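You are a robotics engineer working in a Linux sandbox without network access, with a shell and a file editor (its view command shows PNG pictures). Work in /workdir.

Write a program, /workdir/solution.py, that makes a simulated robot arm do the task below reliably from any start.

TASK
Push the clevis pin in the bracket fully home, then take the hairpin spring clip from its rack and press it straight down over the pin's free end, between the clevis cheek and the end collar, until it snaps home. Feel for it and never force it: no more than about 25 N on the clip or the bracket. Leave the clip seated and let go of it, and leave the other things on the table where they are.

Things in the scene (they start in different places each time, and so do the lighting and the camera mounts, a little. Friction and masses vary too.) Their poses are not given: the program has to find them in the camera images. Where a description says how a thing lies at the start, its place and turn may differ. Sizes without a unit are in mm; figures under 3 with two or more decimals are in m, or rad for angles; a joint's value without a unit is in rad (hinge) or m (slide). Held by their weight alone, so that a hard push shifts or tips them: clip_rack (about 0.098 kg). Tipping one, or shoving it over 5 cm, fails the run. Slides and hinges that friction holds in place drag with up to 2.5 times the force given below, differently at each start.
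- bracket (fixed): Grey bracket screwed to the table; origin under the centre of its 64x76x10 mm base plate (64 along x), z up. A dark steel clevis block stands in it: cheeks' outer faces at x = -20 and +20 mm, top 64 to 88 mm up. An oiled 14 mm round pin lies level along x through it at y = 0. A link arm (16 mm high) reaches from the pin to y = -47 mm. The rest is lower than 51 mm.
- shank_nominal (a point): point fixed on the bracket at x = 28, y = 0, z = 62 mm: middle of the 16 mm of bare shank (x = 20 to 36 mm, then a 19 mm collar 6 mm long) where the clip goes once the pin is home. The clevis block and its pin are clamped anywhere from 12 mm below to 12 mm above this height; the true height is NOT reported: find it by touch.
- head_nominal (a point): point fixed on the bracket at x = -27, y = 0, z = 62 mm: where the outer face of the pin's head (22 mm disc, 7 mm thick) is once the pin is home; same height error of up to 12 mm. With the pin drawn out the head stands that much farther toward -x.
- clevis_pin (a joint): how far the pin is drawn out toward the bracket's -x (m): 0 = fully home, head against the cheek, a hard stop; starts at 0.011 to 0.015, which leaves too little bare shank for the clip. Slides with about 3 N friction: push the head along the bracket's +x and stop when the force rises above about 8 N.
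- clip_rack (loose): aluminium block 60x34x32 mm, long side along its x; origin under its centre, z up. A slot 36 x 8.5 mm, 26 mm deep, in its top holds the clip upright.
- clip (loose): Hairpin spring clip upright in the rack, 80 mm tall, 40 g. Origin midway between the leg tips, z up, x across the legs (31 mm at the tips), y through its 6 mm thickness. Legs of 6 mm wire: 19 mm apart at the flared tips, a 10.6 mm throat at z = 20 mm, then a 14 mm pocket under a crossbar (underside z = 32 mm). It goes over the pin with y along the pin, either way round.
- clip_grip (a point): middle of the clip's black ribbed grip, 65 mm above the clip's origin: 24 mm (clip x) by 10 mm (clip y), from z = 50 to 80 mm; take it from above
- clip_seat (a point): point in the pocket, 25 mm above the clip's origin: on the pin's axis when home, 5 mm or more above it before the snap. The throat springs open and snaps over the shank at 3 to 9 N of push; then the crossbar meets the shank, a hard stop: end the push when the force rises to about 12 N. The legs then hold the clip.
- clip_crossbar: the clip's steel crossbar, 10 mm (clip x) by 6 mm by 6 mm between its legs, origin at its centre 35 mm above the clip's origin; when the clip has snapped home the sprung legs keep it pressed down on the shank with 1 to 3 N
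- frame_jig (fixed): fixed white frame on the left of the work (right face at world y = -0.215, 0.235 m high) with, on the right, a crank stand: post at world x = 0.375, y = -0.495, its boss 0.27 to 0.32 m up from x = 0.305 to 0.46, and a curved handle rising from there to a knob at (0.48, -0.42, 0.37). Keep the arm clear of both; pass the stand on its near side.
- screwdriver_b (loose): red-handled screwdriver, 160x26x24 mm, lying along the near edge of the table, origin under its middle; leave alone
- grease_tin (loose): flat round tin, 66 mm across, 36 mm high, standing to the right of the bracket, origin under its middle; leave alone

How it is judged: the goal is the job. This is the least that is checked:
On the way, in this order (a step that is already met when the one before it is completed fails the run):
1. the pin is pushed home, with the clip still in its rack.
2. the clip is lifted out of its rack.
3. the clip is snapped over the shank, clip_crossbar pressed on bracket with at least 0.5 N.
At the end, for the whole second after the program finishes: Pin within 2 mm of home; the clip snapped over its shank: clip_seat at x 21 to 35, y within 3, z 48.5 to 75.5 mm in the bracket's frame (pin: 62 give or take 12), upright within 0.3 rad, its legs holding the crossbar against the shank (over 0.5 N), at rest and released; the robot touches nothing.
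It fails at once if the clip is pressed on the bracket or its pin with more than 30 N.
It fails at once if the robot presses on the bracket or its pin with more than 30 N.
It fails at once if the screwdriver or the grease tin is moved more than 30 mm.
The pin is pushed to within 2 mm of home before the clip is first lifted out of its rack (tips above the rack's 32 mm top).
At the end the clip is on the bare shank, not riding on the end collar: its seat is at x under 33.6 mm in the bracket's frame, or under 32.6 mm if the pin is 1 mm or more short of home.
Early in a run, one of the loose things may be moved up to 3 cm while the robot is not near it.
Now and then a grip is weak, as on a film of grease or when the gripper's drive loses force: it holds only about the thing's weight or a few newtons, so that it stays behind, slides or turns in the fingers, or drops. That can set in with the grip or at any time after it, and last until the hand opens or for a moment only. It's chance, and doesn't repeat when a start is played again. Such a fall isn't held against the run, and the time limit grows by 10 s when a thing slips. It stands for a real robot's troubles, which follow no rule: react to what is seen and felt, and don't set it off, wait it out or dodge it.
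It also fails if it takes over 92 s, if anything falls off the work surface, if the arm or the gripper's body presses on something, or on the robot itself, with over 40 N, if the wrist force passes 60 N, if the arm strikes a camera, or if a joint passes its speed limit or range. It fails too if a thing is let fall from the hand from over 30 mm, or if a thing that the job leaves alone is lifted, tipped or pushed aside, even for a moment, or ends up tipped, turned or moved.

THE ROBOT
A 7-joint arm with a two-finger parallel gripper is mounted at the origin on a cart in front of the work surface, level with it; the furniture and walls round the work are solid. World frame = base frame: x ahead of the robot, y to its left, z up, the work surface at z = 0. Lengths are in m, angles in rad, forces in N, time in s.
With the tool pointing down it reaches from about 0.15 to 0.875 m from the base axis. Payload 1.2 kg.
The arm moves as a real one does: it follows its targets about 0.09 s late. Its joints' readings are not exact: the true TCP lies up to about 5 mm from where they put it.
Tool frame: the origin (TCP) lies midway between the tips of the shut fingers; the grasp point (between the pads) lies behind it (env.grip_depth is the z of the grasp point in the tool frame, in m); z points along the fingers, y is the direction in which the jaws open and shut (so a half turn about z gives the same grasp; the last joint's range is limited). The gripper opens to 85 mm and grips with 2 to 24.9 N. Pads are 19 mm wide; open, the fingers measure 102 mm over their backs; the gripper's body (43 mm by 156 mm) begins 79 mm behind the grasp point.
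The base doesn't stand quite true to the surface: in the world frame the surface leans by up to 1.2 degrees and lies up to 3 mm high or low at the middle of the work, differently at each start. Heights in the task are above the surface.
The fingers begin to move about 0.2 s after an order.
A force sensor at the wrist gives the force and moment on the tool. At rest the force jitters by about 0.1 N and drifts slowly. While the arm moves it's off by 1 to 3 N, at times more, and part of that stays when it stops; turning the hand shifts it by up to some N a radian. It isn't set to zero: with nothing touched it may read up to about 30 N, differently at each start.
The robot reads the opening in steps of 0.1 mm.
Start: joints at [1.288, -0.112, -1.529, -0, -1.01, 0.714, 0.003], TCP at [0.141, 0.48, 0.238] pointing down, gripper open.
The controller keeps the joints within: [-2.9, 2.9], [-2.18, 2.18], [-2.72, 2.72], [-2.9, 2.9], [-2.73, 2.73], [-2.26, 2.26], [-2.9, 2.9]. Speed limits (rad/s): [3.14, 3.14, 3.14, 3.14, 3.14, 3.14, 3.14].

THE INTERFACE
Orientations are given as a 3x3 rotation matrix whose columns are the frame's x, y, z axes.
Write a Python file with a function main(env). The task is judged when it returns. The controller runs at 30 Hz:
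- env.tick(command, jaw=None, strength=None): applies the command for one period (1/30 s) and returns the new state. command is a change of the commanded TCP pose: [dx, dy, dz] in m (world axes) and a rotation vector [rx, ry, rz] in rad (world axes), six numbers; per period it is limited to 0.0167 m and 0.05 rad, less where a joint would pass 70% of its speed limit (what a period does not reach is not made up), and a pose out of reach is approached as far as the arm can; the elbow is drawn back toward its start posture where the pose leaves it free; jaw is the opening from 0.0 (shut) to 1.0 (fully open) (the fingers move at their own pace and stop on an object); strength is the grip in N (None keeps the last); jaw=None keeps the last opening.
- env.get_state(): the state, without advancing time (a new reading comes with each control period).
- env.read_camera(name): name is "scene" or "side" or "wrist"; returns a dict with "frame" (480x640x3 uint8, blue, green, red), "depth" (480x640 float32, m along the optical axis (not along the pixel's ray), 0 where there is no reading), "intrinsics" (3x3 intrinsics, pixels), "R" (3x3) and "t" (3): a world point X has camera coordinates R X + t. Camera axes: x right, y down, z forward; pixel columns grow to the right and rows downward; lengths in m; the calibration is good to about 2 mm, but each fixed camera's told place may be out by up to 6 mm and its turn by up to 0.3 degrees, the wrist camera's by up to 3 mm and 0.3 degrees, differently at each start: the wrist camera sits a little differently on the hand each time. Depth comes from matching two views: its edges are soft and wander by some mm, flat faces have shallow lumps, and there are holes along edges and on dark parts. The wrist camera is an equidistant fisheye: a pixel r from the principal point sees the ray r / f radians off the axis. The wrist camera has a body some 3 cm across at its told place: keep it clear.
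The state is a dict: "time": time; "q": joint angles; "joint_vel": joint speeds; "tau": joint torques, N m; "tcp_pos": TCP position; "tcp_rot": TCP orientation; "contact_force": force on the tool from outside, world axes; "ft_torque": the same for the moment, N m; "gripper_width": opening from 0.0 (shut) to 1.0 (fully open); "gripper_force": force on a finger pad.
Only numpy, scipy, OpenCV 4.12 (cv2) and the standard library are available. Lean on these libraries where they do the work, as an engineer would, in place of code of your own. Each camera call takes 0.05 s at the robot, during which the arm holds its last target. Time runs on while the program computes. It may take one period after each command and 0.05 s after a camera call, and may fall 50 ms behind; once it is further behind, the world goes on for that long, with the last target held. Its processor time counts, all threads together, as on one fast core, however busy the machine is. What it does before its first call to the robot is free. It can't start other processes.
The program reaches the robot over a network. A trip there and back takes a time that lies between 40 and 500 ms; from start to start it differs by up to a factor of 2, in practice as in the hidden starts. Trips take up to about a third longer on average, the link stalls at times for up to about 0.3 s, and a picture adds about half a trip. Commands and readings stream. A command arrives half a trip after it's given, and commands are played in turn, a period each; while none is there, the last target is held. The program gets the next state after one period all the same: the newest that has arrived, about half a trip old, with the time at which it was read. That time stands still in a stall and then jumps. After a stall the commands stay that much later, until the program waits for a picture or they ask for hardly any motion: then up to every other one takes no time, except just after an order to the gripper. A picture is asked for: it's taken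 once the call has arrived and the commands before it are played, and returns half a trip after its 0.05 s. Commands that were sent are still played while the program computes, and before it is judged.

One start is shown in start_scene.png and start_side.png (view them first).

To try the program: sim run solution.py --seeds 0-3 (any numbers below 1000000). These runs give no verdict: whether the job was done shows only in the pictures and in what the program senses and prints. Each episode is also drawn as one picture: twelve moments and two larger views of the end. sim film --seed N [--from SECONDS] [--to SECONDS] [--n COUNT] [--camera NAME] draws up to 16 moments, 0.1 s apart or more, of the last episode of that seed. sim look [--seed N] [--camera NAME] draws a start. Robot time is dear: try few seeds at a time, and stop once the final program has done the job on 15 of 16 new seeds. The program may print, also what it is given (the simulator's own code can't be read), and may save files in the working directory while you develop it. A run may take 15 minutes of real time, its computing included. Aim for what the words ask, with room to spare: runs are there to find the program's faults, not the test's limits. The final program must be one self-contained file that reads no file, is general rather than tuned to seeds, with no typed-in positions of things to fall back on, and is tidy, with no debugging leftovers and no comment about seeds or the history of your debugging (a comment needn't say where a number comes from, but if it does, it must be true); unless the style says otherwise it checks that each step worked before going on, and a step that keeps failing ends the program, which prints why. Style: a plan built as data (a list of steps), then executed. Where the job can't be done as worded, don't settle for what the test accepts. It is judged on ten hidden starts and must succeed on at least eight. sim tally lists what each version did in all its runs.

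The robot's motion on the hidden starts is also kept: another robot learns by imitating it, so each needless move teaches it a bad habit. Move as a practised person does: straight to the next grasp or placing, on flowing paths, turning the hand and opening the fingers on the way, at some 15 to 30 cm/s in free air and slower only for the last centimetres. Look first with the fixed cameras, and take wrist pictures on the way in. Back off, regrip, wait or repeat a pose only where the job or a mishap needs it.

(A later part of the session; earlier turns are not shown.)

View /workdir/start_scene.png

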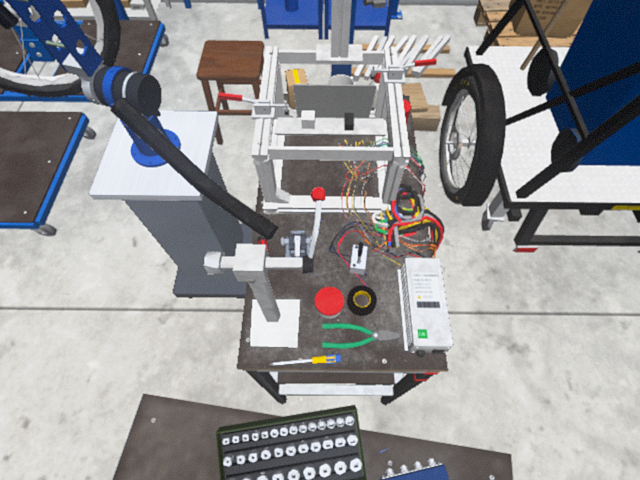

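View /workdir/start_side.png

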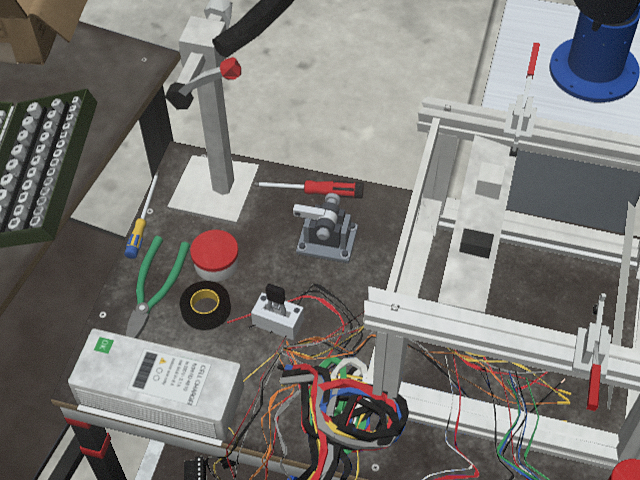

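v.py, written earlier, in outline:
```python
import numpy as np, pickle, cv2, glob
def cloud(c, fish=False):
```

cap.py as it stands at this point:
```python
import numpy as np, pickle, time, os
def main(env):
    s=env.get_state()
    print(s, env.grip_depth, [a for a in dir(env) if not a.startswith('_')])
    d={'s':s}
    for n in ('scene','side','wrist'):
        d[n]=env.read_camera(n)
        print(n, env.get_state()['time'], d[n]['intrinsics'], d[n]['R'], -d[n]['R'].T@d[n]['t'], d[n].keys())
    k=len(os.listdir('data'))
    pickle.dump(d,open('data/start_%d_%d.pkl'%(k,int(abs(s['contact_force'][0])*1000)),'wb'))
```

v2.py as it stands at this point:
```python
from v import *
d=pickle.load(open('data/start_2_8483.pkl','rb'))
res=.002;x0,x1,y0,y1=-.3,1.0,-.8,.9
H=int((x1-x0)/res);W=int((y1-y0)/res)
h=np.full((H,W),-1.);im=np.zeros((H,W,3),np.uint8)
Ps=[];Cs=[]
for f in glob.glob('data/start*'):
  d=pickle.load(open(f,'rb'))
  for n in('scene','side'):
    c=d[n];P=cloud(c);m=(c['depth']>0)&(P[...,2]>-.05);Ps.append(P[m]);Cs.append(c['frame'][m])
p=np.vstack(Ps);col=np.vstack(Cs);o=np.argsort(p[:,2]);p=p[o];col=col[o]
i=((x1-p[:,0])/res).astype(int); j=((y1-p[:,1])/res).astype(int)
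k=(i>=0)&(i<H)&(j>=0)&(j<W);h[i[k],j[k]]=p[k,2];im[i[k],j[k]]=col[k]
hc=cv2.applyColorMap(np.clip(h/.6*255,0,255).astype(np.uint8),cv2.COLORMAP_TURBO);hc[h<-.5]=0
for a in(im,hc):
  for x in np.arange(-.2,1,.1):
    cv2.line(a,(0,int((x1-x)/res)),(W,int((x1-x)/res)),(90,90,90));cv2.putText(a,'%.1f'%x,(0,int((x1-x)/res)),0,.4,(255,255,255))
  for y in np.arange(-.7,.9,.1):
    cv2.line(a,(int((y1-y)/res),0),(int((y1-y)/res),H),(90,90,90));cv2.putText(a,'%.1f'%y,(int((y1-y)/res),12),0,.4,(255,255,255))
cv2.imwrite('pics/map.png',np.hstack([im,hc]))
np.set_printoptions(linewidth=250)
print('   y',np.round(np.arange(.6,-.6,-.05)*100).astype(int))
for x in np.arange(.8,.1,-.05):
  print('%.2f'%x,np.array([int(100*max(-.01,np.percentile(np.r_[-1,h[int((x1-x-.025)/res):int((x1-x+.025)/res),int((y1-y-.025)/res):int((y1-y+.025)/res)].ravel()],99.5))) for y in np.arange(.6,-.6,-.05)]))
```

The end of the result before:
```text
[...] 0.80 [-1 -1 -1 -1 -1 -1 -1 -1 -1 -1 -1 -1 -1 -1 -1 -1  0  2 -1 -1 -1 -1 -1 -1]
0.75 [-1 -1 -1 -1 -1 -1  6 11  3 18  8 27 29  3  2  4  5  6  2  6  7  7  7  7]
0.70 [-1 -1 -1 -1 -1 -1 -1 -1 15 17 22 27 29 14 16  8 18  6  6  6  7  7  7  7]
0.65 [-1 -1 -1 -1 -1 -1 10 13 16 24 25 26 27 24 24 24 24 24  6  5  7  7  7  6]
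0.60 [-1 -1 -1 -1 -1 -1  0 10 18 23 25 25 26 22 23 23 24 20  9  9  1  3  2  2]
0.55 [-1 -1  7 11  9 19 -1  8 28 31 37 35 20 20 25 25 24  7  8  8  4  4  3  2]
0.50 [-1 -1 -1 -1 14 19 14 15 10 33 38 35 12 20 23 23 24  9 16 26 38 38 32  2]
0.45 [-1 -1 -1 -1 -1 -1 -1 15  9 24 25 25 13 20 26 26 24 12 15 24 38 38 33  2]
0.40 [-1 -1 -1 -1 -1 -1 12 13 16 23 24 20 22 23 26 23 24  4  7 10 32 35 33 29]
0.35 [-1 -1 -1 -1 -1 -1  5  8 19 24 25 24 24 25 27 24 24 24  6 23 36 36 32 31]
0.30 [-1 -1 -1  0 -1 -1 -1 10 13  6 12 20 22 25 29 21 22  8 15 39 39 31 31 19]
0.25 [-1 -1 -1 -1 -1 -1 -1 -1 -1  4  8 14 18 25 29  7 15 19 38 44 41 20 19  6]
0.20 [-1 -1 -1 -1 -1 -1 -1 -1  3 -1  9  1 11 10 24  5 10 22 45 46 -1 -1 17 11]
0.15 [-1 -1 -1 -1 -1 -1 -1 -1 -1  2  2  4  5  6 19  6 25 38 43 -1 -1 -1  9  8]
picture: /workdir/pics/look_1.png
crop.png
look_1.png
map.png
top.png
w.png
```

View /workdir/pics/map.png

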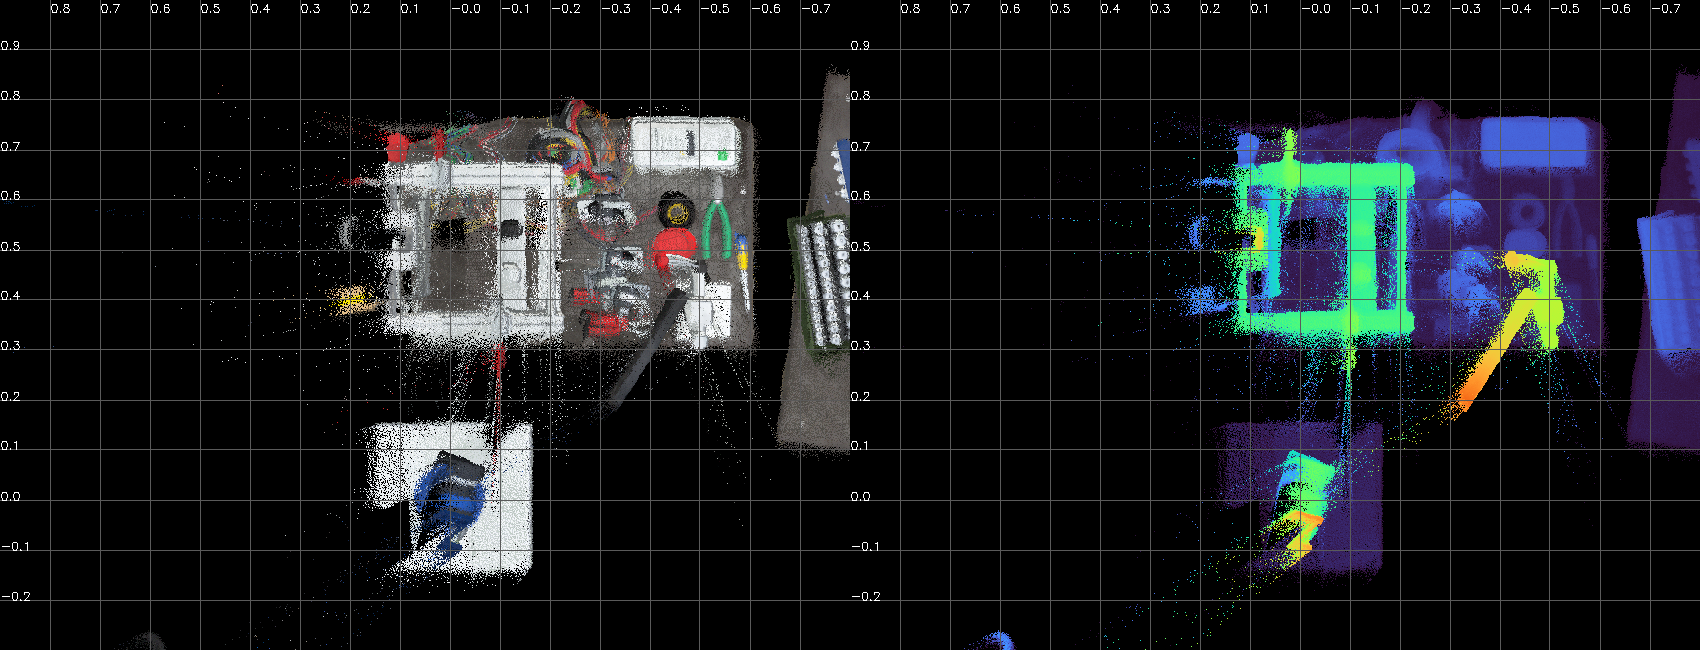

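```bash
cd /workdir; cat > v3.py <<'E'
from v import *
ims=[]
for f in sorted(glob.glob('data/start*'))[:2]:
  d=pickle.load(open(f,'rb'));c=d['scene'];P=cloud(c)
  hh=cv2.applyColorMap(np.clip((P[...,2])/.7*255,0,255).astype(np.uint8),cv2.COLORMAP_TURBO); hh[c['depth']==0]=0
  ims.append(np.hstack([cv2.resize(a[0:330,0:400],None,fx=2.3,fy=2.3,interpolation=cv2.INTER_CUBIC) for a in (c['frame'],hh)]))
  g=c['frame'].max(2)
  for u in range(110,280,10):
    v0=int(100+(u-115)*135/160)
    vs=[v for v in range(v0-25,v0+25) if g[v,u]<60 and c['depth'][v,u]>0 and P[v,u,2]>.25]
    if vs: print(u,np.round(np.median(P[vs,u],0),3),len(vs))
cv2.imwrite('pics/a.png',np.vstack(ims))
E
python3 v3.py
```

View /workdir/pics/a.png

View /workdir/pics/look_1.png

```text
120 [ 0.185 -0.334  0.44 ] 15
130 [ 0.199 -0.334  0.437] 20
140 [ 0.211 -0.341  0.423] 23
150 [ 0.224 -0.354  0.416] 24
160 [ 0.237 -0.361  0.404] 22
170 [ 0.249 -0.369  0.393] 24
180 [ 0.263 -0.377  0.382] 23
190 [ 0.277 -0.387  0.372] 23
200 [ 0.291 -0.396  0.361] 21
210 [ 0.306 -0.404  0.353] 19
220 [ 0.322 -0.414  0.348] 21
230 [ 0.338 -0.424  0.343] 14
240 [ 0.354 -0.436  0.337] 15
250 [ 0.37  -0.442  0.335] 14
260 [ 0.386 -0.455  0.332] 16
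270 [ 0.402 -0.463  0.329] 16
110 [ 0.229 -0.335  0.442] 9
120 [ 0.237 -0.334  0.431] 14
130 [ 0.251 -0.351  0.424] 6
140 [ 0.262 -0.357  0.414] 8
150 [ 0.273 -0.363  0.402] 6
160 [ 0.285 -0.371  0.393] 6
170 [ 0.297 -0.379  0.385] 7
180 [ 0.309 -0.388  0.373] 5
190 [ 0.322 -0.396  0.363] 5
200 [ 0.337 -0.406  0.358] 7
210 [ 0.352 -0.418  0.353] 9
220 [ 0.367 -0.429  0.348] 10
230 [ 0.381 -0.439  0.343] 13
240 [ 0.396 -0.45   0.339] 15
250 [ 0.411 -0.459  0.337] 18
260 [ 0.421 -0.448  0.315] 4
```

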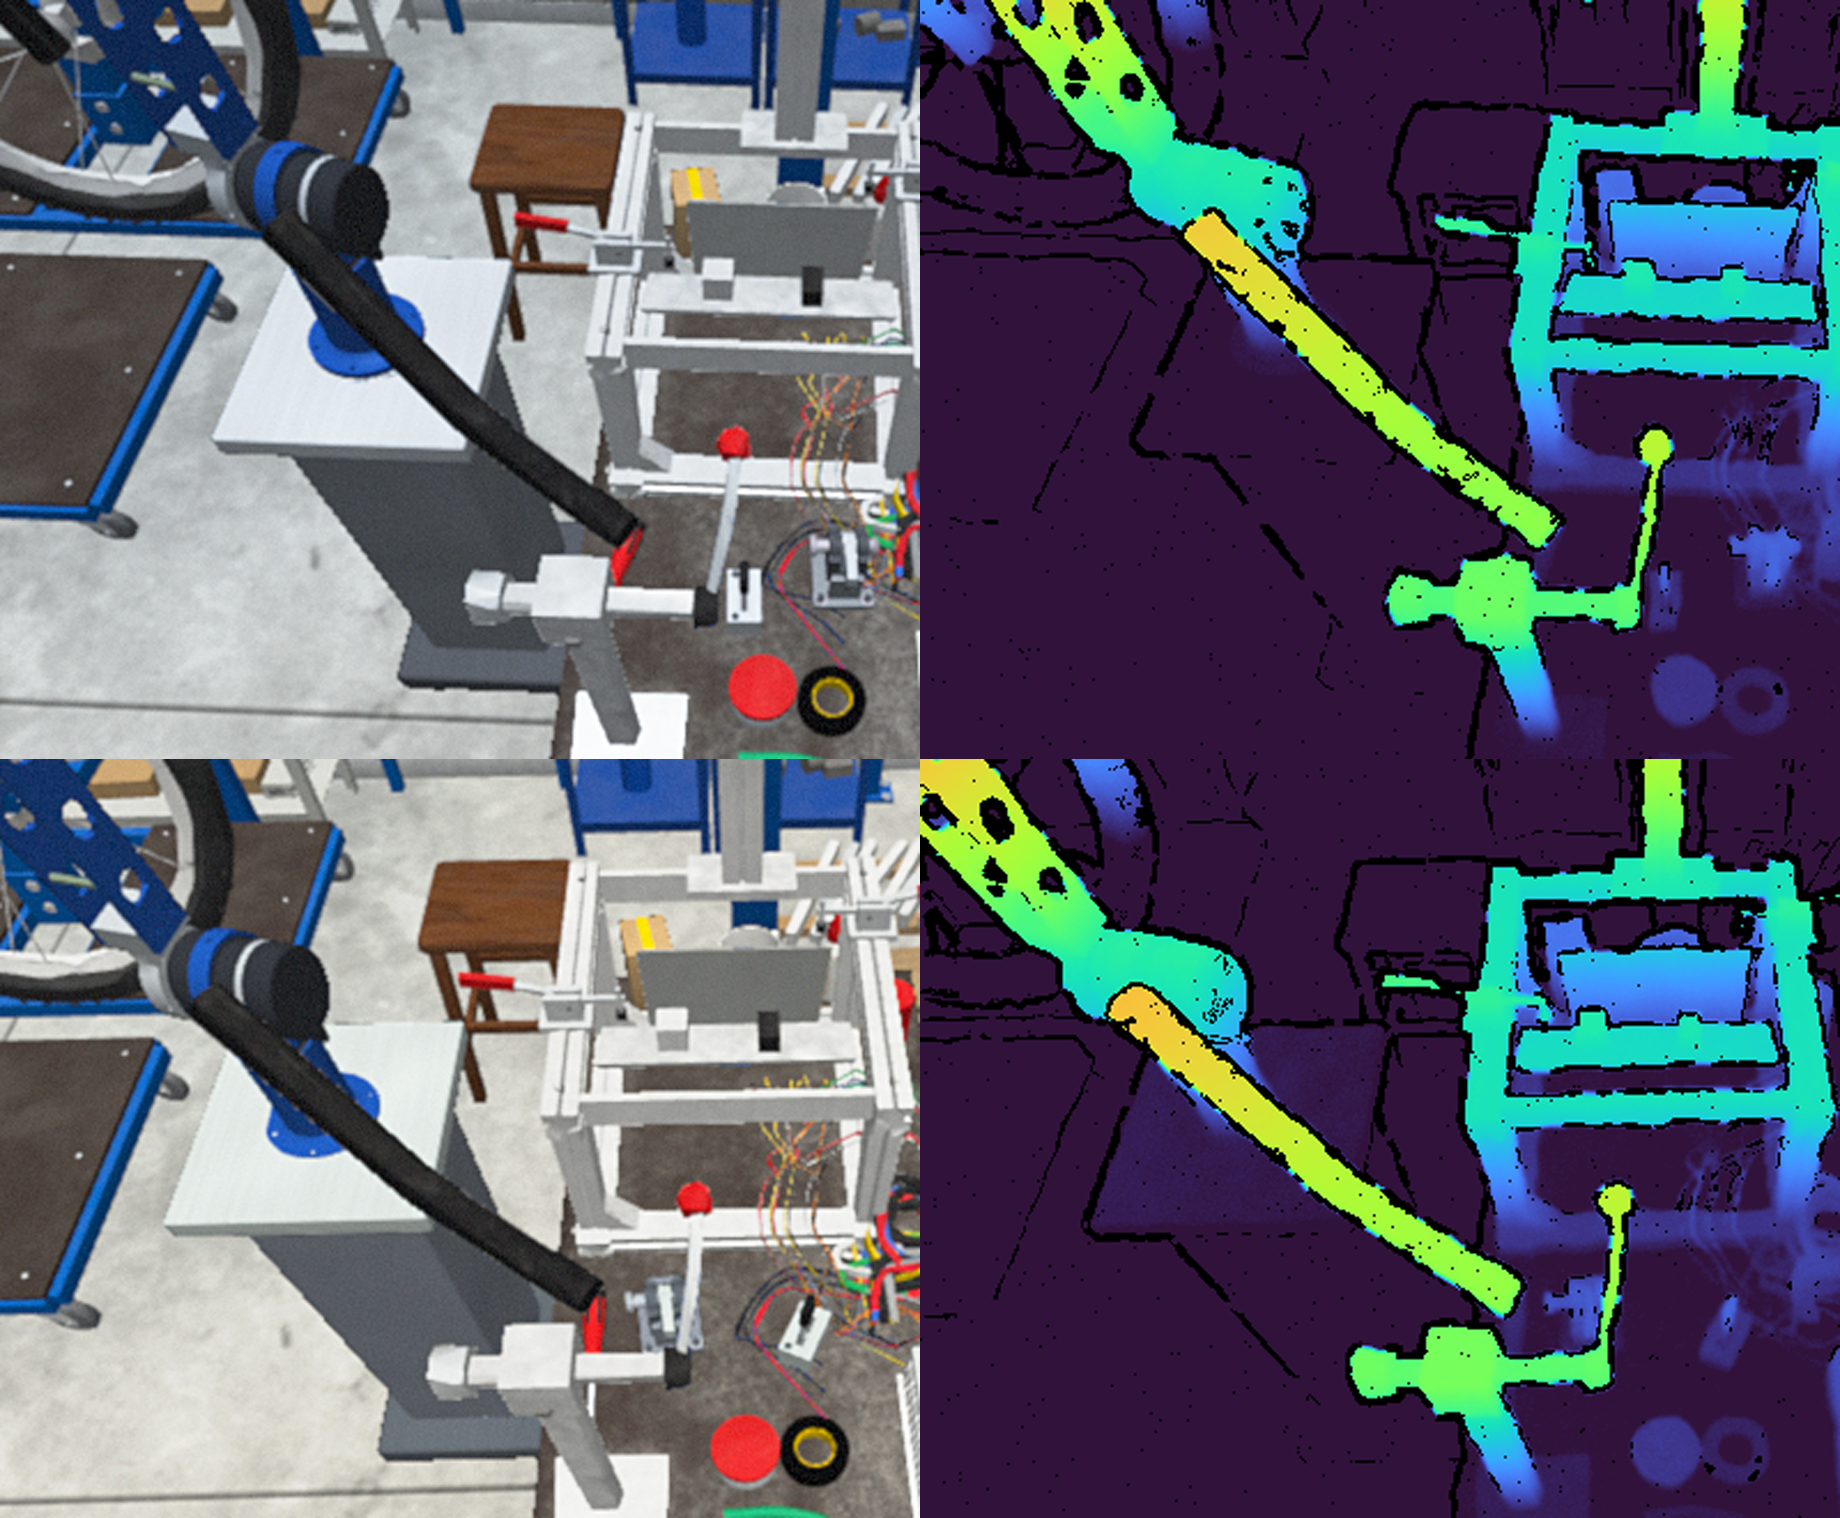

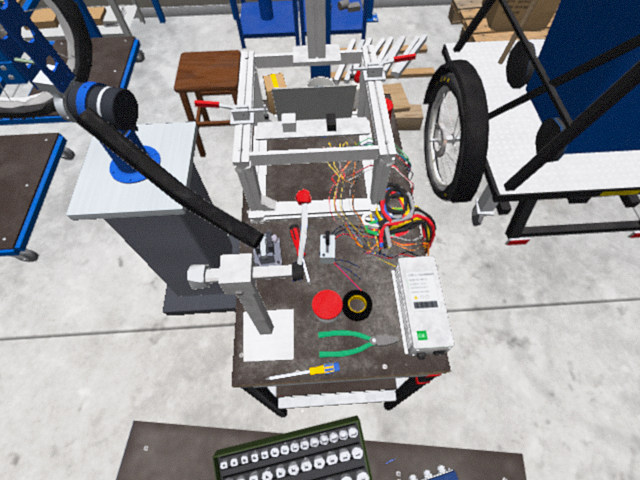

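```bash
cd /workdir; cat > cap.py <<'E'
import numpy as np, pickle, os
def main(env):
    s=env.get_state()
    d={'s':s}
    for n in ('side','scene'):
        d[n]=env.read_camera(n)
    pickle.dump(d,open('data/start_x_%05d.pkl'%(int(abs(s['contact_force'][0])*1000)),'wb'))
    print(int(abs(s['contact_force'][0])*1000), env.get_state()['time'])
E
sim run cap.py --seeds 4-15 | grep -A0 -E '^seed|^    ' | paste - -
cat > ex.py <<'E'
import numpy as np, pickle
from scipy.spatial.transform import Rotation as Ro
from scipy.interpolate import CubicSpline
def Ry(a): return np.array([[np.cos(a),np.sin(a),0],[np.sin(a),-np.cos(a),0],[0,0,-1]])
def main(env):
    s=env.get_state(); log=[]; pics=[]
    C={'p':s['tcp_pos'].copy(),'R':s['tcp_rot'].copy(),'a':np.arctan2(s['tcp_rot'][1,0],s['tcp_rot'][0,0])%(2*np.pi)}
    def tick(p,R,jaw=None):
        s=env.tick(np.r_[p-C['p'],Ro.from_matrix(R@C['R'].T).as_rotvec()],jaw=jaw); C['p']=p;C['R']=R; log.append((p,R,s)); return s
    def go(pts,a,T,jaw=None):
        P=np.vstack([C['p']]+pts); d=np.r_[0,np.cumsum(np.linalg.norm(np.diff(P,axis=0),axis=1))]; sp=CubicSpline(d/d[-1],P,bc_type='natural'); a0=C['a'];n=int(T*30)
        for i in range(1,n+1):
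            u=.5-.5*np.cos(np.pi*i/n); tick(sp(u),Ry(a0+(a-a0)*u),jaw)
        C['a']=a
    def wait(n,jaw=None):
        for i in range(n): tick(C['p'],C['R'],jaw)
    def pic(names):
        wait(12)
        pics.append({n:env.read_camera(n) for n in names}); pics[-1]['s']=env.get_state(); print(pics[-1]['s']['tcp_pos']-C['p'],pics[-1]['s']['q'],pics[-1]['s']['contact_force'])
    go([[.24,.25,.33],[.32,0,.36]],np.radians(130),4)
    pic(['scene','side','wrist'])
    go([[.39,-.27,.33]],np.radians(90),2.5)
    pic(['scene','side','wrist'])
    go([[.39,-.30,.16]],np.radians(90),2.5)
    pic(['scene','side','wrist'])
    go([[.36,-.32,.14]],np.radians(90),1.5,0.0)
    pic(['scene','side','wrist'])
    go([[.54,-.30,.13]],np.radians(90),2.5,0.4)
    pic(['scene','side','wrist'])
    pickle.dump((log,pics),open('data/ex1.pkl','wb'))
E
sim run ex.py --seeds 1 --film; ls pics
```

```text
seed 4: ran (2.16 s)	--
    19203 0.725	seed 5: ran (2.04 s)
--	    3935 0.6333
seed 6: ran (1.96 s)	--
    8808 0.5667	seed 7: ran (1.83 s)
--	    4607 0.45
seed 8: ran (1.92 s)	--
    266 0.5417	seed 9: ran (1.82 s)
--	    8670 0.4583
seed 10: ran (1.94 s)	--
    5430 0.55	seed 11: ran (1.99 s)
--	    12916 0.5917
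seed 12: ran (1.91 s)	--
    6463 0.5167	seed 13: ran (1.95 s)
--	    3913 0.5667
seed 14: ran (1.89 s)	--
    10653 0.5167	seed 15: ran (1.9 s)
--	    3951 0.5167
seed 1: stopped at 5.93 s: the force at the wrist passed 60 N (5.93 s)
  peaks (forces smoothed over 0.04 s; joint_speed as a share of its limit): {'wrist_N': 60.21, 'joint_speed': 0.47}
  printed:
    [-0.02842571  0.0922885  -0.00369402] [ 0.06316112 -0.50286052 -1.57855778  0.19743947 -1.28321807  0.85227014
      0.82597732] [-17.08199443  33.28783472 -25.58682873]
seed 1 drawn, picture: /workdir/pics/film_17_1.png
1 run
a.png
crop.png
film_17_1.png
look_1.png
map.png
top.png
w.png
```

View /workdir/pics/film_17_1.png

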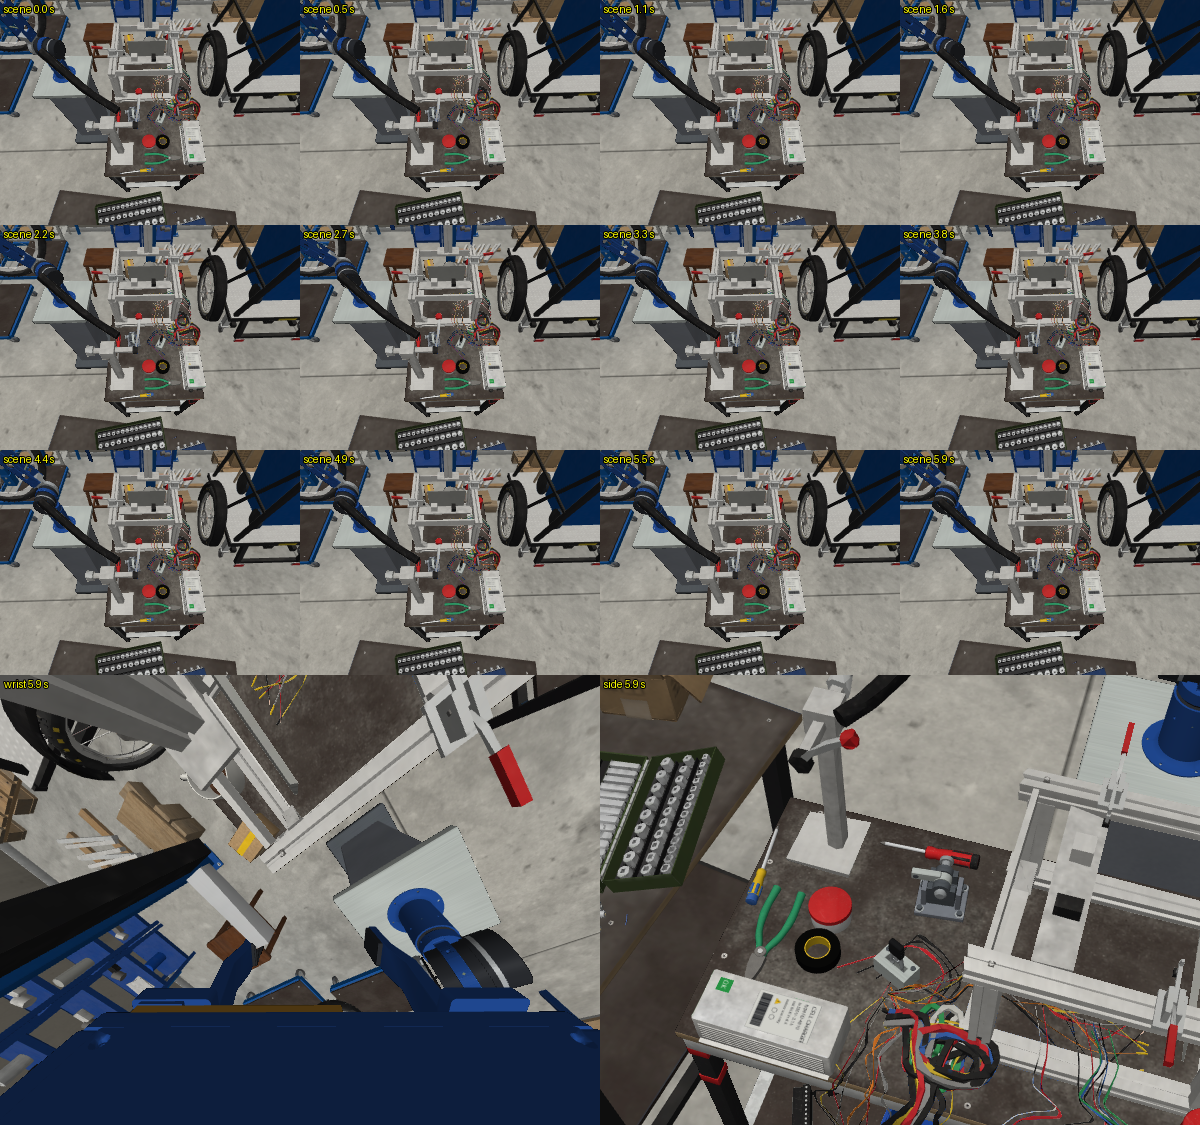

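```bash
cd /workdir; sim film --seed 1 --camera wrist --from 0 --to 4.5 --n 12; sim look --camera foo
```

```text
picture: /workdir/pics/part_0_1.png
refused: cameras: scene, side, wrist
```

View /workdir/pics/part_0_1.png

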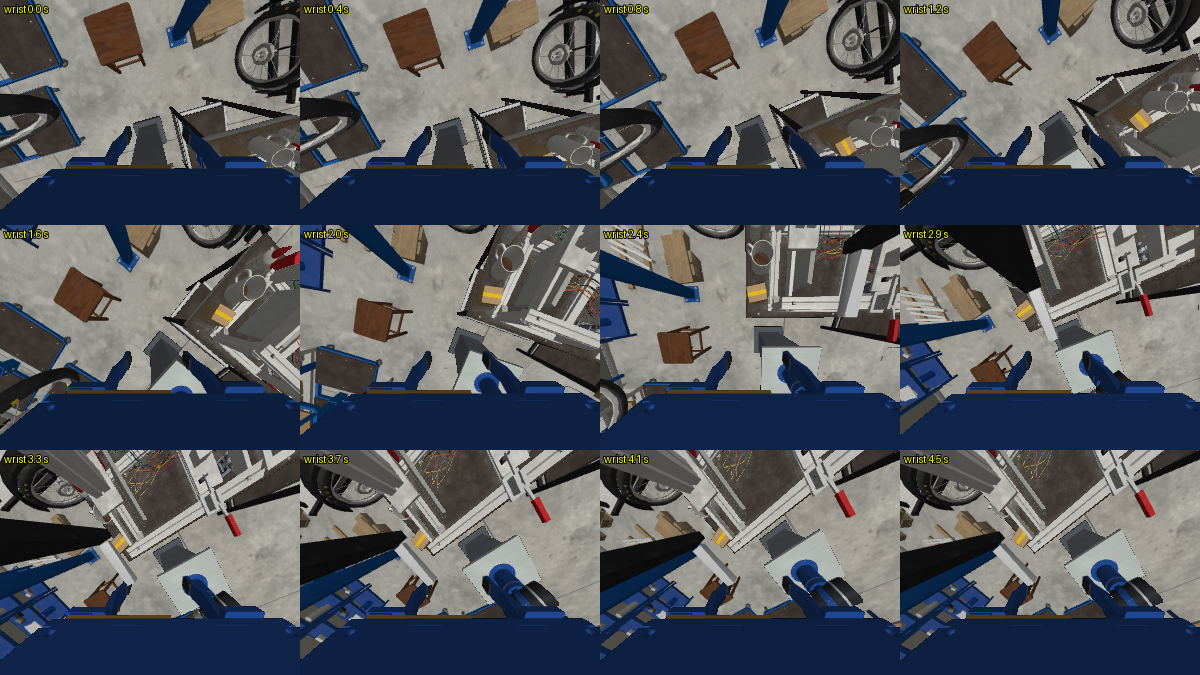

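```bash
cd /workdir; cat > exlib.py <<'E'
import numpy as np, pickle
from scipy.spatial.transform import Rotation as Ro
from scipy.interpolate import CubicSpline
def Ry(a,tilt=(0,0,0)): return Ro.from_rotvec(tilt).as_matrix()@np.array([[np.cos(a),np.sin(a),0],[np.sin(a),-np.cos(a),0],[0,0,-1]])
def main(env):
    s=env.get_state(); log=[]; pics=[]
    C={'p':s['tcp_pos'].copy(),'R':s['tcp_rot'].copy(),'a':np.arctan2(s['tcp_rot'][1,0],s['tcp_rot'][0,0])%(2*np.pi),'t':np.zeros(3)}
    def tick(p,R,jaw=None):
        s=env.tick(np.r_[p-C['p'],Ro.from_matrix(R@C['R'].T).as_rotvec()],jaw=jaw); C['p']=p;C['R']=R; log.append((p,R,s))
        if len(log)>10 and np.linalg.norm(s['contact_force']-log[-10][2]['contact_force'])>12: raise RuntimeError('bump %s'%s['tcp_pos'])
        return s
    def go(pts,a,T,jaw=None,tilt=(0,0,0)):
        a=np.radians(a);tilt=np.radians(tilt);t0=C['t']
        P=np.vstack([C['p']]+pts); d=np.r_[0,np.cumsum(np.linalg.norm(np.diff(P,axis=0),axis=1)+1e-6)]; sp=CubicSpline(d/d[-1],P,bc_type='natural'); a0=C['a'];n=int(T*30)
        for i in range(1,n+1):
            u=.5-.5*np.cos(np.pi*i/n); tick(sp(u),Ry(a0+(a-a0)*u,t0+(tilt-t0)*u),jaw)
        C['a']=a;C['t']=tilt
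    def wait(n,jaw=None):
        for i in range(n): tick(C['p'],C['R'],jaw)
    def pic(names=('wrist',)):
        wait(12)
        pics.append({n:env.read_camera(n) for n in names}); pics[-1]['s']=env.get_state(); print(np.round(pics[-1]['s']['tcp_pos']-C['p'],4),pics[-1]['s']['q'].round(2),pics[-1]['s']['contact_force'].round(1))
    try: script(go,wait,pic)
    except RuntimeError as e: print(e)
    pickle.dump((log,pics),open(OUT,'wb'))
E
cat exlib.py - > ex.py <<'E'
OUT='data/ex1.pkl'
def script(go,wait,pic):
    go([[.17,.42,.42]],200,2,tilt=(-25,0,0)); pic()
    go([[.17,.34,.50]],180,1.5,tilt=(-55,0,0)); pic()
    go([[.22,.36,.50]],180,1.5,tilt=(-45,-35,0)); pic()
    go([[.15,.36,.50]],190,1.5,tilt=(-45,20,0)); pic()
E
sim run ex.py --seeds 1
cat > v4.py <<'E'
from v import *
import sys
Ps=[];Cs=[];fr=[]
for f in sys.argv[1:]:
  log,pics=pickle.load(open(f,'rb'))
  for p in pics:
    c=p['wrist'];P=cloud(c,True);fr.append(c['frame'])
    g=cv2.morphologyEx(c['depth'],cv2.MORPH_GRADIENT,np.ones((3,3)))
    L=(P-p['s']['tcp_pos'])@p['s']['tcp_rot']
    m=(c['depth']>0)&(g<.015)&~((abs(L[...,0])<.05)&(abs(L[...,1])<.1)&(L[...,2]<.015)&(L[...,2]>-.2));Ps.append(P[m]);Cs.append(c['frame'][m])
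d=pickle.load(open('data/start_1_2563.pkl','rb'))
for n in('scene','side'):
    c=d[n];P=cloud(c);g=cv2.morphologyEx(c['depth'],cv2.MORPH_GRADIENT,np.ones((3,3)));m=(c['depth']>0)&(g<.02)&(P[...,0]>.1);Ps.append(P[m]);Cs.append(c['frame'][m])
p=np.vstack(Ps);col=np.vstack(Cs);k=(p[:,2]>-.02)&(p[:,0]>-.2)&(p[:,0]<.8)&(abs(p[:,1])<.7);p=p[k];col=col[k]
np.save('data/env.npy',p)
def view(a,b,c,ra,rb,sel,crange):
    res=.002;H=int((ra[1]-ra[0])/res);W=int((rb[1]-rb[0])/res);im=np.zeros((H,W,3),np.uint8)
    q=p[sel];q=q[np.argsort(q[:,c]*(1 if c==2 else -1))];i=((ra[1]-q[:,a])/res).astype(int);j=((rb[1]-q[:,b])/res).astype(int);k=(i>=0)&(i<H)&(j>=0)&(j<W)
    im[i[k],j[k]]=cv2.applyColorMap(np.clip((q[k,c]-crange[0])/(crange[1]-crange[0])*255,0,255).astype(np.uint8)[:,None],cv2.COLORMAP_TURBO)[:,0]
    for x in np.arange(ra[0],ra[1],.1): cv2.line(im,(0,int((ra[1]-x)/res)),(W,int((ra[1]-x)/res)),(90,90,90));cv2.putText(im,'%.1f'%x,(0,int((ra[1]-x)/res)),0,.4,(255,255,255))
    for y in np.arange(rb[0],rb[1],.1): cv2.line(im,(int((rb[1]-y)/res),0),(int((rb[1]-y)/res),H),(90,90,90));cv2.putText(im,'%.1f'%y,(int((rb[1]-y)/res),12),0,.4,(255,255,255))
    return cv2.copyMakeBorder(im,0,520-H,0,720-W,0)
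a=view(0,1,2,(-.2,.8),(-.7,.7),p[:,2]>-1,(0,.8));b=view(2,1,0,(0,1.),(-.7,.7),p[:,2]>-1,(0,.8));c=view(2,0,1,(0,1.),(-.2,.8),p[:,1]>-.2,(-.2,.3));e=view(2,0,1,(0,1.),(-.2,.8),p[:,1]<-.2,(-.6,-.2))
cv2.imwrite('pics/map.png',np.vstack([np.hstack([a,b]),np.hstack([c,e])]))
fr=fr[-6:]
while len(fr)%3: fr.append(fr[0]*0)
cv2.imwrite('pics/a.png',np.vstack([np.hstack(fr[i:i+3]) for i in range(0,len(fr),3)]))
E
python3 v4.py data/ex1.pkl
```

View /workdir/pics/map.png

View /workdir/pics/a.png

```text
seed 1: ran (10.55 s)
  peaks (forces smoothed over 0.04 s; joint_speed as a share of its limit): {'wrist_N': 0.83, 'joint_speed': 0.36}
  printed:
    [0.0039 0.0031 0.005 ] [ 1.31  0.17 -0.93 -0.19 -1.12  1.33  0.84] [  1.7 -15.3  -6.9]
    [0.0038 0.0032 0.004 ] [ 1.41  0.29 -0.86 -0.64 -1.19  1.72  0.86] [  1.2 -14.3  -6.8]
    [0.004  0.0015 0.0045] [ 1.64  0.12 -1.15 -1.01 -1.12  1.42  0.97] [  0.8 -14.8  -7.5]
    [0.0031 0.0035 0.0042] [ 1.17  0.34 -0.7   0.01 -1.2   1.76  1.  ] [  1.9 -14.8  -6.5]
seed 1 drawn, picture: /workdir/pics/film_18_1.png
1 run
```

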